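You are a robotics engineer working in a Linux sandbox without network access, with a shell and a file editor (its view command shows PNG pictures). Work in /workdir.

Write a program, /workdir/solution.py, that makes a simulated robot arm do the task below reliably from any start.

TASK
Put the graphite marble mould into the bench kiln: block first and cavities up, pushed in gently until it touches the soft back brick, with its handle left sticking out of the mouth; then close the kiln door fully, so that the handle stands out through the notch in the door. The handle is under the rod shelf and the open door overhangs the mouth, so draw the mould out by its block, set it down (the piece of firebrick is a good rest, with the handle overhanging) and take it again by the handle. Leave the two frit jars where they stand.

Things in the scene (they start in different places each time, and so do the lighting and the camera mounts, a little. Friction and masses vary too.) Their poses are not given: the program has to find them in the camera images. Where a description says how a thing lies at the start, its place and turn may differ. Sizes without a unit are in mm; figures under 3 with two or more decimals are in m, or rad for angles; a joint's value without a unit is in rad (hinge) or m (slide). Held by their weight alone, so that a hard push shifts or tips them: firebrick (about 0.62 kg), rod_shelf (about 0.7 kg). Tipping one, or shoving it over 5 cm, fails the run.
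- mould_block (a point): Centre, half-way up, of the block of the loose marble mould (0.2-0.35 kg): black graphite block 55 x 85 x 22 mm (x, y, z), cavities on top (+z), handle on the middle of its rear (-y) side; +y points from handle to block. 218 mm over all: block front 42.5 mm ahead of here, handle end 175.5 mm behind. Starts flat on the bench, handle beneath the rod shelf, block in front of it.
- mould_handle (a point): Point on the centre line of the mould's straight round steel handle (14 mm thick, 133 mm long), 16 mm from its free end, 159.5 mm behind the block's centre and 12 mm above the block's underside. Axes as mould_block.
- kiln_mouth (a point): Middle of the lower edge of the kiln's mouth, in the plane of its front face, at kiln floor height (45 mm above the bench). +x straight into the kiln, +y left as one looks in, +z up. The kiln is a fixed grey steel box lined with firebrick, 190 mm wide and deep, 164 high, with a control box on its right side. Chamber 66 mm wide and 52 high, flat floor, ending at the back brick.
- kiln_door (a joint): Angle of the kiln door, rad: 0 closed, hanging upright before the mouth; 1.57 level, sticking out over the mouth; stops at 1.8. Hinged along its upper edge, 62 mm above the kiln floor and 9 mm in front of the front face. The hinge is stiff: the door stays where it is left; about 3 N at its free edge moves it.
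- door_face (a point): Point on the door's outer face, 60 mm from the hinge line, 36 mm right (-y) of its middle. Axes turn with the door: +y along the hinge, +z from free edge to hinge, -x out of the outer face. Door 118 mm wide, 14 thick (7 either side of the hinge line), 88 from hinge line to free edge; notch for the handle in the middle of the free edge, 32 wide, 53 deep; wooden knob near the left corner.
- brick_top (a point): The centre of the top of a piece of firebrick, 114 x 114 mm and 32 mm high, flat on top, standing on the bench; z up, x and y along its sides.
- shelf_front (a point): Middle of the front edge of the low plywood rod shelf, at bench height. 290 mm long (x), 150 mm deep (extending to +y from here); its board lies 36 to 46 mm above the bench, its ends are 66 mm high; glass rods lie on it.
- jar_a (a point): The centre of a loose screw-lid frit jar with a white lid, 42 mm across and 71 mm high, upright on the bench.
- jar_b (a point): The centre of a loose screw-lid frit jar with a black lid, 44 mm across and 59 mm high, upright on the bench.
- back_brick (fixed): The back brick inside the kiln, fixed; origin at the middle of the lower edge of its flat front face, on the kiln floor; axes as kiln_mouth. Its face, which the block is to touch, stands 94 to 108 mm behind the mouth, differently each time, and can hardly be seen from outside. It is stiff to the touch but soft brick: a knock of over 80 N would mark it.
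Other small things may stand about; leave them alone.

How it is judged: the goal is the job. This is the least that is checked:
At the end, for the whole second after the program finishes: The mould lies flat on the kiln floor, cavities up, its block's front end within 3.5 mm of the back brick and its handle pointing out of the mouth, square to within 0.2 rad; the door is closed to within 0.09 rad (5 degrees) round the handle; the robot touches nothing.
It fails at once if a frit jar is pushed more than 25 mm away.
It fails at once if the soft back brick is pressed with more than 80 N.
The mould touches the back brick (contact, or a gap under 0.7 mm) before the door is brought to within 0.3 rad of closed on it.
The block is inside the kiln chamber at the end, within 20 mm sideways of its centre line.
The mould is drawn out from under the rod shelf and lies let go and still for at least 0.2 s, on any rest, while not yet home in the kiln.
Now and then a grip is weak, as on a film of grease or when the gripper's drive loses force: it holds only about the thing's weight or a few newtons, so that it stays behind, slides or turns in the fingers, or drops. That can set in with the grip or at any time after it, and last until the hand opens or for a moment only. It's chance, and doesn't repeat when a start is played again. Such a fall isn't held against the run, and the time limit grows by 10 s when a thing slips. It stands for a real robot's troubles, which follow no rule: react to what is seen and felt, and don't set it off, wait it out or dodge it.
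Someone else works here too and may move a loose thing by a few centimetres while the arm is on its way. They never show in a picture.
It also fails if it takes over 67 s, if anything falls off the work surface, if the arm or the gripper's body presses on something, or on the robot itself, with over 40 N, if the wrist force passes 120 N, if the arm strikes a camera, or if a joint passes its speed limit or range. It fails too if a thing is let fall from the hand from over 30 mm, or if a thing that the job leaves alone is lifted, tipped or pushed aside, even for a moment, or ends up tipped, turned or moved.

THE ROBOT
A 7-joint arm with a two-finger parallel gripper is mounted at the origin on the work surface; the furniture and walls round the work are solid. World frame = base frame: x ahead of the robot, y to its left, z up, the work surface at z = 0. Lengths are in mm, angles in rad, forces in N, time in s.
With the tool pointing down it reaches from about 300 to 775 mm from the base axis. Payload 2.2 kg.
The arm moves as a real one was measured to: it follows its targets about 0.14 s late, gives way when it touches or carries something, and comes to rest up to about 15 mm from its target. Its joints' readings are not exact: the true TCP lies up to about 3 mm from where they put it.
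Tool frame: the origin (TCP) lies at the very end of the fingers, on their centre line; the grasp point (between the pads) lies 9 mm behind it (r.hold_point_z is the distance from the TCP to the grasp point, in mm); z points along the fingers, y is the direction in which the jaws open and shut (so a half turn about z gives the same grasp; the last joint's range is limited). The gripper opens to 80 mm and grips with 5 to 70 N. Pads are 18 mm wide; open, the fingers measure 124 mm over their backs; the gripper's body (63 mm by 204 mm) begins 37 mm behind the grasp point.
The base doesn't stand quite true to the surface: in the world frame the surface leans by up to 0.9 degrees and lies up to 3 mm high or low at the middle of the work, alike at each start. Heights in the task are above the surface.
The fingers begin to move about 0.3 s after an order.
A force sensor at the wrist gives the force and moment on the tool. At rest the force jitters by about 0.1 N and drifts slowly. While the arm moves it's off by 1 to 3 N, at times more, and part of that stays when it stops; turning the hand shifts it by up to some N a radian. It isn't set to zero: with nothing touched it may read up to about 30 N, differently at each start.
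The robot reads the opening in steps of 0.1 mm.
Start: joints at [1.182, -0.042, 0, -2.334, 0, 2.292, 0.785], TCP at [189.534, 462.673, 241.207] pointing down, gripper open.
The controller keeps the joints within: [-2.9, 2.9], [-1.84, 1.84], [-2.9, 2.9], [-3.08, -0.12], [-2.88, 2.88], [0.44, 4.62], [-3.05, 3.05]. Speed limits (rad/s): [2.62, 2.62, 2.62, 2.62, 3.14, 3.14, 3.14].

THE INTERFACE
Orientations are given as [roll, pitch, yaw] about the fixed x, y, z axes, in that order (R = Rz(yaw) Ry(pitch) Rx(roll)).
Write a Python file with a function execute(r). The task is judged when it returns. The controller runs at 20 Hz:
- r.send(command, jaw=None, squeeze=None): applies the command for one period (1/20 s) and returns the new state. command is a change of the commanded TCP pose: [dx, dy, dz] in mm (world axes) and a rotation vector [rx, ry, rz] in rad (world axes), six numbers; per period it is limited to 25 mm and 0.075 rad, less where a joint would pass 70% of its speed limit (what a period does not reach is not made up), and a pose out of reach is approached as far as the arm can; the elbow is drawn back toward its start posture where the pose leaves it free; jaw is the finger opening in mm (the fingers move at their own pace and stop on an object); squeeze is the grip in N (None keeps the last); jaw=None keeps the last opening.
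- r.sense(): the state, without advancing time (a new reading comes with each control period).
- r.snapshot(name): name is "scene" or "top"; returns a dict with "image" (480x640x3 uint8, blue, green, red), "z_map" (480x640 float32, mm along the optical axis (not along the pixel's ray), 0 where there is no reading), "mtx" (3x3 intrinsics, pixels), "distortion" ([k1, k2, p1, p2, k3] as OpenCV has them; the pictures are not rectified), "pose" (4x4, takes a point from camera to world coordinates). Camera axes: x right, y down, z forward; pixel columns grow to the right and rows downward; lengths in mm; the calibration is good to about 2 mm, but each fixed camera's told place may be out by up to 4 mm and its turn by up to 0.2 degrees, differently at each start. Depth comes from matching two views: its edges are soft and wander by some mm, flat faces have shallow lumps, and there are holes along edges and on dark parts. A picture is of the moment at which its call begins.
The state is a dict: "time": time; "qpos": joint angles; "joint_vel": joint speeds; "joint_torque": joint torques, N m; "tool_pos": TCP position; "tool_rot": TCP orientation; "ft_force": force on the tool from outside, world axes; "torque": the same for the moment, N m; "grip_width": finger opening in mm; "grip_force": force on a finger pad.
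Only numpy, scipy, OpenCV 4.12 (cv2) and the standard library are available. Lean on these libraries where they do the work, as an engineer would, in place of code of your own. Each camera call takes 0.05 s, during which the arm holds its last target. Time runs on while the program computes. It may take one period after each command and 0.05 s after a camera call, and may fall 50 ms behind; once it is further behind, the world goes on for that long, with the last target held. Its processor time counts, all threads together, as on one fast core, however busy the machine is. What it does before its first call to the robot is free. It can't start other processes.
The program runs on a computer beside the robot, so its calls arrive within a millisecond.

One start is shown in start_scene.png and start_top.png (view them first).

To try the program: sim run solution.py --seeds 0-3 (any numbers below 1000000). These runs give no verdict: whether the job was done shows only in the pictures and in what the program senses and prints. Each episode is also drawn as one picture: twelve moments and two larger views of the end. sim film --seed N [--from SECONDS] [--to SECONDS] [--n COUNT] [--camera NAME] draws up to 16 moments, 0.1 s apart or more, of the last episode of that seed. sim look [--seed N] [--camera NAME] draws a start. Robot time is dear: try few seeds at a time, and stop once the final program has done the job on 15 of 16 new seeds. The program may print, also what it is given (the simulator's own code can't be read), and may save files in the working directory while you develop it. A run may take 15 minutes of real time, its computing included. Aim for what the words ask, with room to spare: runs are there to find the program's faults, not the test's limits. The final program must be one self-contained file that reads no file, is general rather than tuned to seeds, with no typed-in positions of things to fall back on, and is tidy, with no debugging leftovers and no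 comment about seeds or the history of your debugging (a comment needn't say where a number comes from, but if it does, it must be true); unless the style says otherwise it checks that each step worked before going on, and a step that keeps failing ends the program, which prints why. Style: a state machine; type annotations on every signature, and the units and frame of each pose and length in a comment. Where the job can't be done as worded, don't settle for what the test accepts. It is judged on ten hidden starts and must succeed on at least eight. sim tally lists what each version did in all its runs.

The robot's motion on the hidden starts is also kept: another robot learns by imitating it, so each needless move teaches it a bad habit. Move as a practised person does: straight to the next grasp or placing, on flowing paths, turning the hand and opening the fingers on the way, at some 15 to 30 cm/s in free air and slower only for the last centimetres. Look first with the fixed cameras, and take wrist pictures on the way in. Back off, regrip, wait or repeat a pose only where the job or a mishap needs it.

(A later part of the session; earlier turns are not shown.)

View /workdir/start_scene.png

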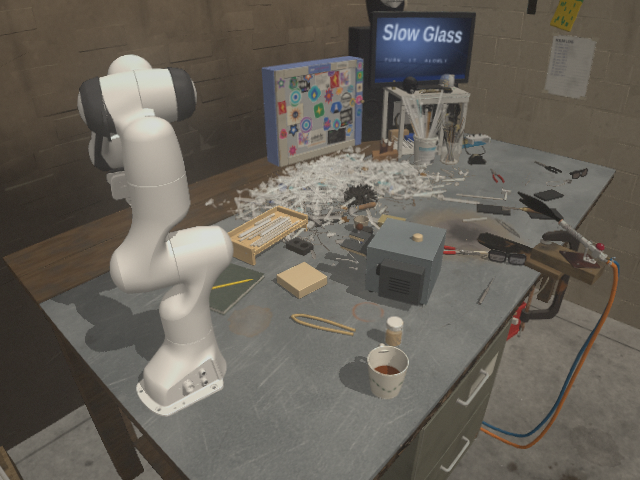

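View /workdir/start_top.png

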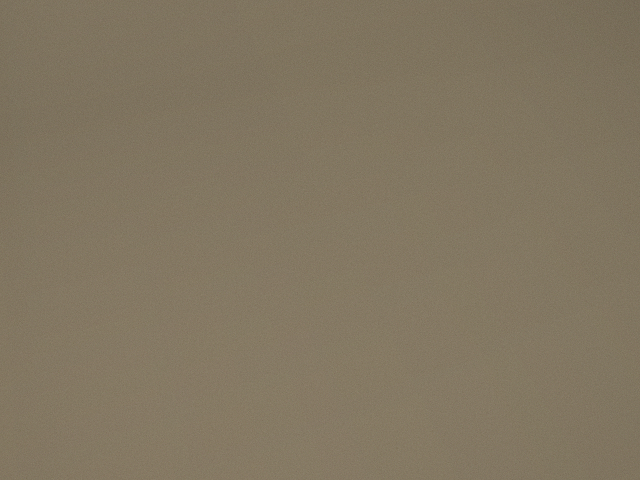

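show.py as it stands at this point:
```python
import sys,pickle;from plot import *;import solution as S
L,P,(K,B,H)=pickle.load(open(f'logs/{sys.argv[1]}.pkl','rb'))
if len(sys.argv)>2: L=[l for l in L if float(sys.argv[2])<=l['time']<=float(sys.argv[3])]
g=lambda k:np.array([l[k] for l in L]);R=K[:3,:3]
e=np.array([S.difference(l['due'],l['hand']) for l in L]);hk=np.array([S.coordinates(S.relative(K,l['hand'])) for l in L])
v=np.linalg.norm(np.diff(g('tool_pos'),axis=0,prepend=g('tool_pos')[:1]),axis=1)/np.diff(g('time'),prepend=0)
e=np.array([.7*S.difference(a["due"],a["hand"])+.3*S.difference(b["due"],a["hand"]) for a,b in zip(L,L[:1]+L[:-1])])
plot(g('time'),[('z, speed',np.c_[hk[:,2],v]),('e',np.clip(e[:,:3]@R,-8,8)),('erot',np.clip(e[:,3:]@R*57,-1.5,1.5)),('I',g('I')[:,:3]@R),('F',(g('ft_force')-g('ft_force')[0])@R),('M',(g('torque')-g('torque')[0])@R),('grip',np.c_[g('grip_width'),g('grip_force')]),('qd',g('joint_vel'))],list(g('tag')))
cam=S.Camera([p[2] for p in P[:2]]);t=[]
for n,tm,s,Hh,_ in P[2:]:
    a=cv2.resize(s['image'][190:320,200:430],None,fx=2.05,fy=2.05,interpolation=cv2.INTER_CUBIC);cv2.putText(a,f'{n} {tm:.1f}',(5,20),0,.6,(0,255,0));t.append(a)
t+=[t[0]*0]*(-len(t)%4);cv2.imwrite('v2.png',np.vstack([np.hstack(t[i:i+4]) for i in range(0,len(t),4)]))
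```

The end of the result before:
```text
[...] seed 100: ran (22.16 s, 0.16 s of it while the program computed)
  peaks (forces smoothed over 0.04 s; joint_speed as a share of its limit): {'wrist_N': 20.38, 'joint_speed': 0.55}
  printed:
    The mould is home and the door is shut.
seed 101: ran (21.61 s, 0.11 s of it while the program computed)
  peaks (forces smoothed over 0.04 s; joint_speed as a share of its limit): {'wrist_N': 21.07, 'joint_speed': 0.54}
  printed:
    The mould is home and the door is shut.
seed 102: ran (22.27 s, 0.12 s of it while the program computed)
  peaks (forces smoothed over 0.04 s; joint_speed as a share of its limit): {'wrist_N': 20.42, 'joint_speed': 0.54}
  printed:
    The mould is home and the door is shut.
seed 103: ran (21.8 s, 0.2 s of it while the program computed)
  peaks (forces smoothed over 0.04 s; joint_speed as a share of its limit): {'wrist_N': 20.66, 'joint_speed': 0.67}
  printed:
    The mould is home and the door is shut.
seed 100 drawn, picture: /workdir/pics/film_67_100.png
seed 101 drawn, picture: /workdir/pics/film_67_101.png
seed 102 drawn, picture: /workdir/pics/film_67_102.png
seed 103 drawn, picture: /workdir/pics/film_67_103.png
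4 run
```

```bash
cd /workdir && cat > endpics.py <<'E'
import sys,glob,cv2,numpy as np
o=[]
for s in sys.argv[1:]:
    f=max(glob.glob(f'pics/film_*_{s}.png'),key=lambda n:int(n.split('_')[1]));a=cv2.imread(f)[675:,600:][170:310,195:435]
    a=cv2.resize(np.clip(a*1.25,0,255).astype('u1'),None,fx=3.8,fy=3.8,interpolation=cv2.INTER_CUBIC);cv2.putText(a,s,(8,30),0,1,(0,255,0),2);o.append(a)
o+=[o[0]*0]*(len(o)%2)
cv2.imwrite('v.png',np.vstack([np.hstack(o[j:j+2]) for j in range(0,len(o),2)]))
E
python3 endpics.py 100 101 102 103; sim tally | tail -2
```

View /workdir/v.png

```text
version 24, dev.py: 1 runs, on seeds 4; peak wrist force 17 N, highest fall 2 mm, largest shift of a thing to be left alone 0 mm
version 25, solution.py as it stands: 4 runs, on seeds 100-103; peak wrist force 21 N, highest fall 0 mm, largest shift of a thing to be left alone 0 mm
```

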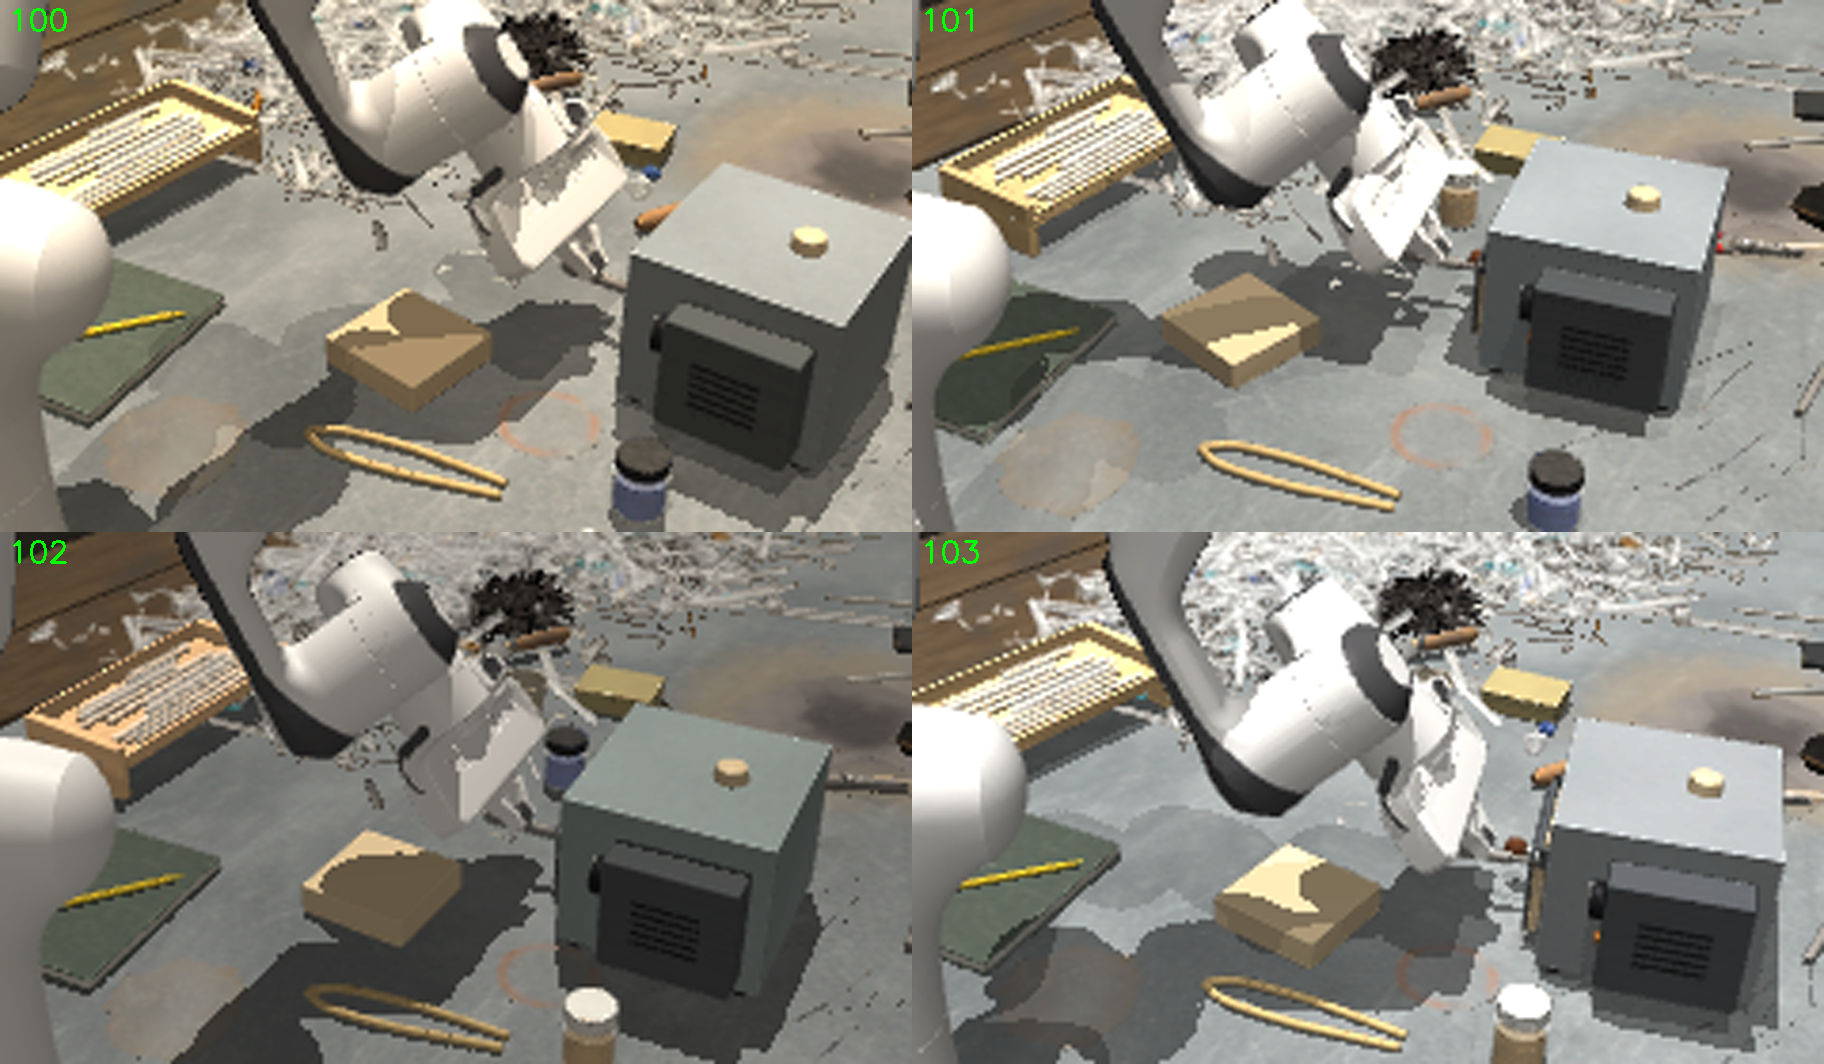

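```bash
cd /workdir && sim run solution.py --seeds 104-107 | grep -v drawn; python3 endpics.py 104 105 106 107; sim tally | tail -1
```

View /workdir/v.png

```text
seed 104: ran (21.89 s, 0.14 s of it while the program computed)
  peaks (forces smoothed over 0.04 s; joint_speed as a share of its limit): {'wrist_N': 18.4, 'joint_speed': 0.48}
  printed:
    The mould is home and the door is shut.
seed 105: ran (22.34 s, 0.14 s of it while the program computed)
  peaks (forces smoothed over 0.04 s; joint_speed as a share of its limit): {'wrist_N': 17.47, 'joint_speed': 0.56}
  printed:
    The mould is home and the door is shut.
seed 106: ran (26.16 s, 0.21 s of it while the program computed)
  peaks (forces smoothed over 0.04 s; joint_speed as a share of its limit): {'wrist_N': 20.4, 'joint_speed': 0.57}
  printed:
    GRIP: the fingers found no bench beside the block
    The mould is home and the door is shut.
seed 107: ran (20.97 s, 0.17 s of it while the program computed)
  peaks (forces smoothed over 0.04 s; joint_speed as a share of its limit): {'wrist_N': 17.16, 'joint_speed': 0.55}
  printed:
    The mould is home and the door is shut.
4 run
version 25, solution.py as it stands: 8 runs, on seeds 100-107; peak wrist force 21 N, highest fall 0 mm, largest shift of a thing to be left alone 0 mm
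```

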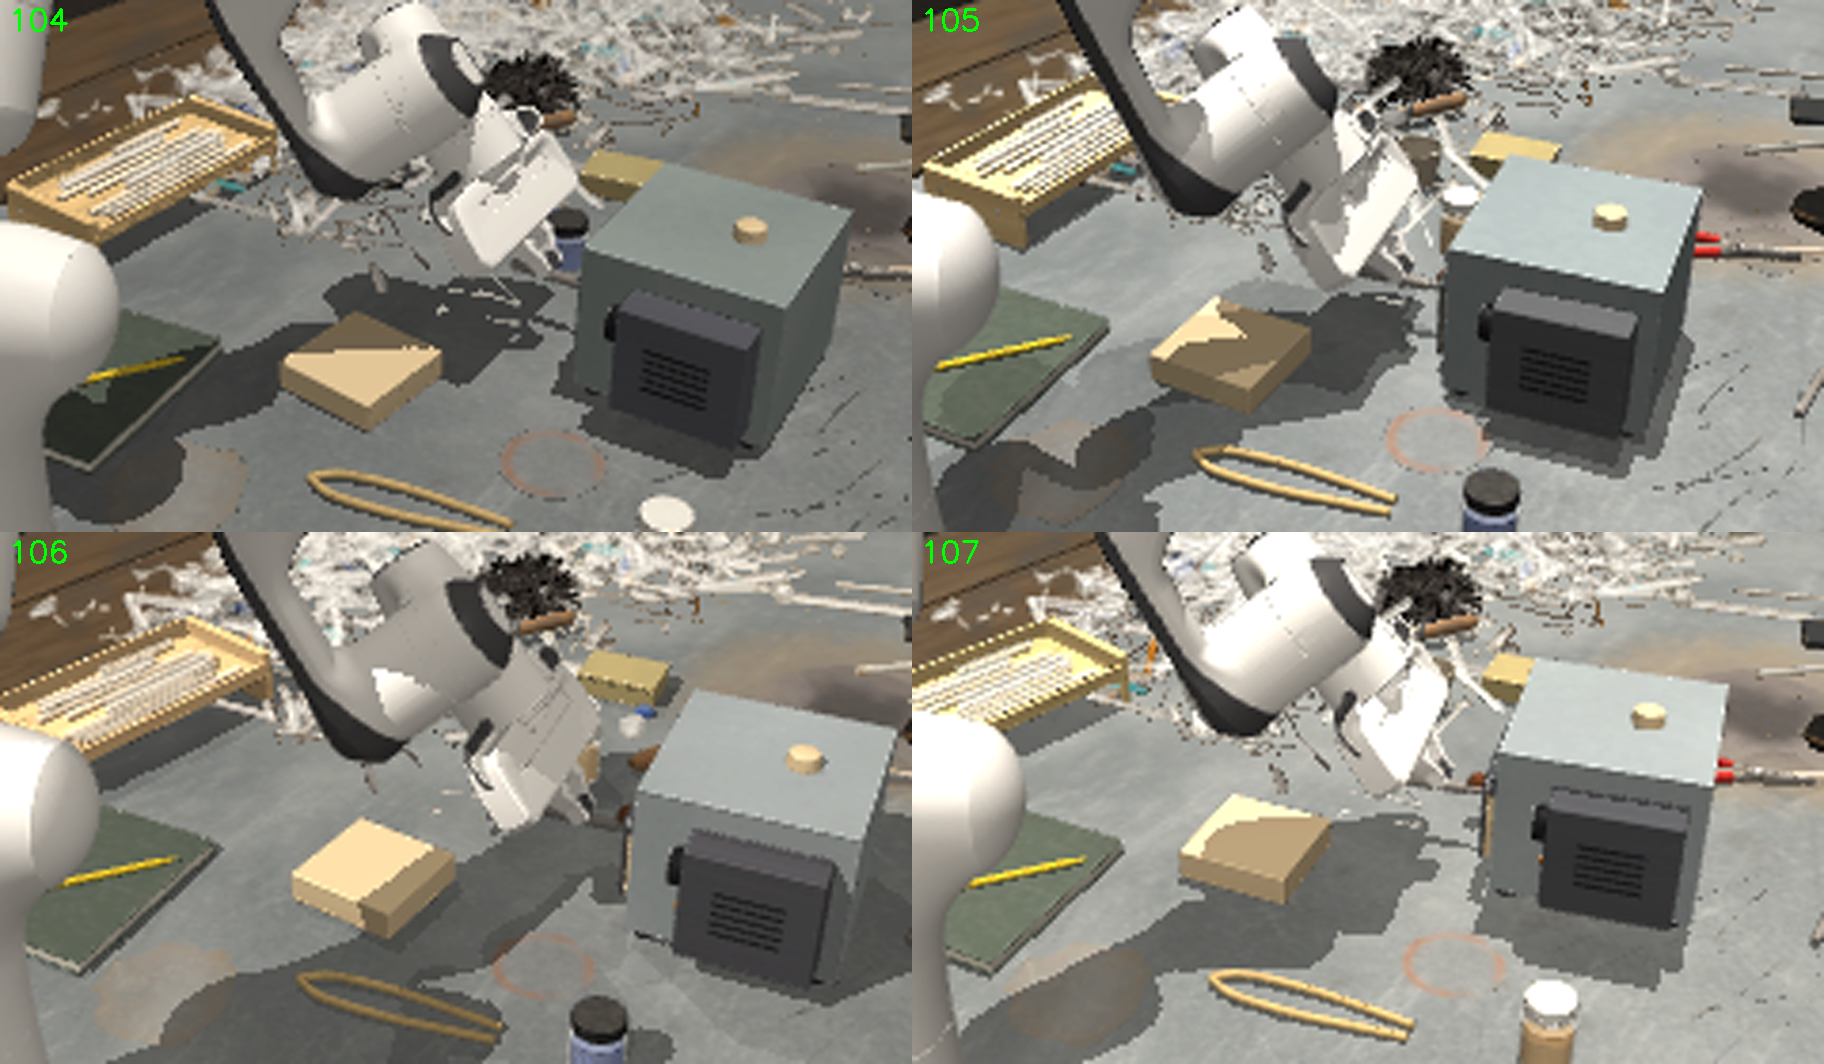

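```bash
cd /workdir && cat solution.py harness.txt > dev.py; sim run dev.py --seeds 106 | tee out.txt; k=$(grep -o 'log [0-9]*' out.txt | cut -d' ' -f2); python3 show.py $k 1 8
```

View /workdir/v.png

```text
seed 106: ran (26.07 s, 0.07 s of it while the program computed)
  peaks (forces smoothed over 0.04 s; joint_speed as a share of its limit): {'wrist_N': 20.05, 'joint_speed': 0.58}
  printed:
    kiln [622.1, -185.0, 0.0, -72.1] brick [434.2, 6.3, 0.0, 8.7] mould [508.4, 290.1, 0.0, -96.7] plane 12.7
    GRIP: the fingers found no bench beside the block
     4.88 find_mould end: held/kiln [-449.2, 20.9, 121.0, -24.6, 0.4, 0.0] hand/kiln [-492.4, 40.7, 124.3, -24.6, 0.4, 0.0] w 80.0
    19.23 seat end: held/kiln [110.1, 0.3, 45.2, 0.3, 0.1, 0.0] hand/kiln [-74.7, 0.6, 52.0, 0.2, -54.6, 12.6] w 12.8
    The mould is home and the door is shut.
    0.7:[-0.1, -0.0, 0.8] 1.2:[-0.0, -0.1, -0.1] 2.0:[0.3, -0.0, 0.9] 5.5:[-0.5, -0.1, -0.5] CORRECT[-0. -0. 12.] 7.7:[0.4, -9.8, 0.6] 11.7:[-6.8, -7.0, -0.1] 12.3:[-6.6, -7.7, -1.5] 12.8:[-6.8, -7.2, -0.4] 13.3:[-6.5, -7.1, 0.7] 14.3:[-6.7, -6.3, 1.4] CORRECT[-6.  -1.9 -0. ] 15.4:[1.2, -6.0, -0.1]
    door tip x -19.3 expected -22.9
    log 124011
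seed 106 drawn, picture: /workdir/pics/film_72_106.png
1 run
```

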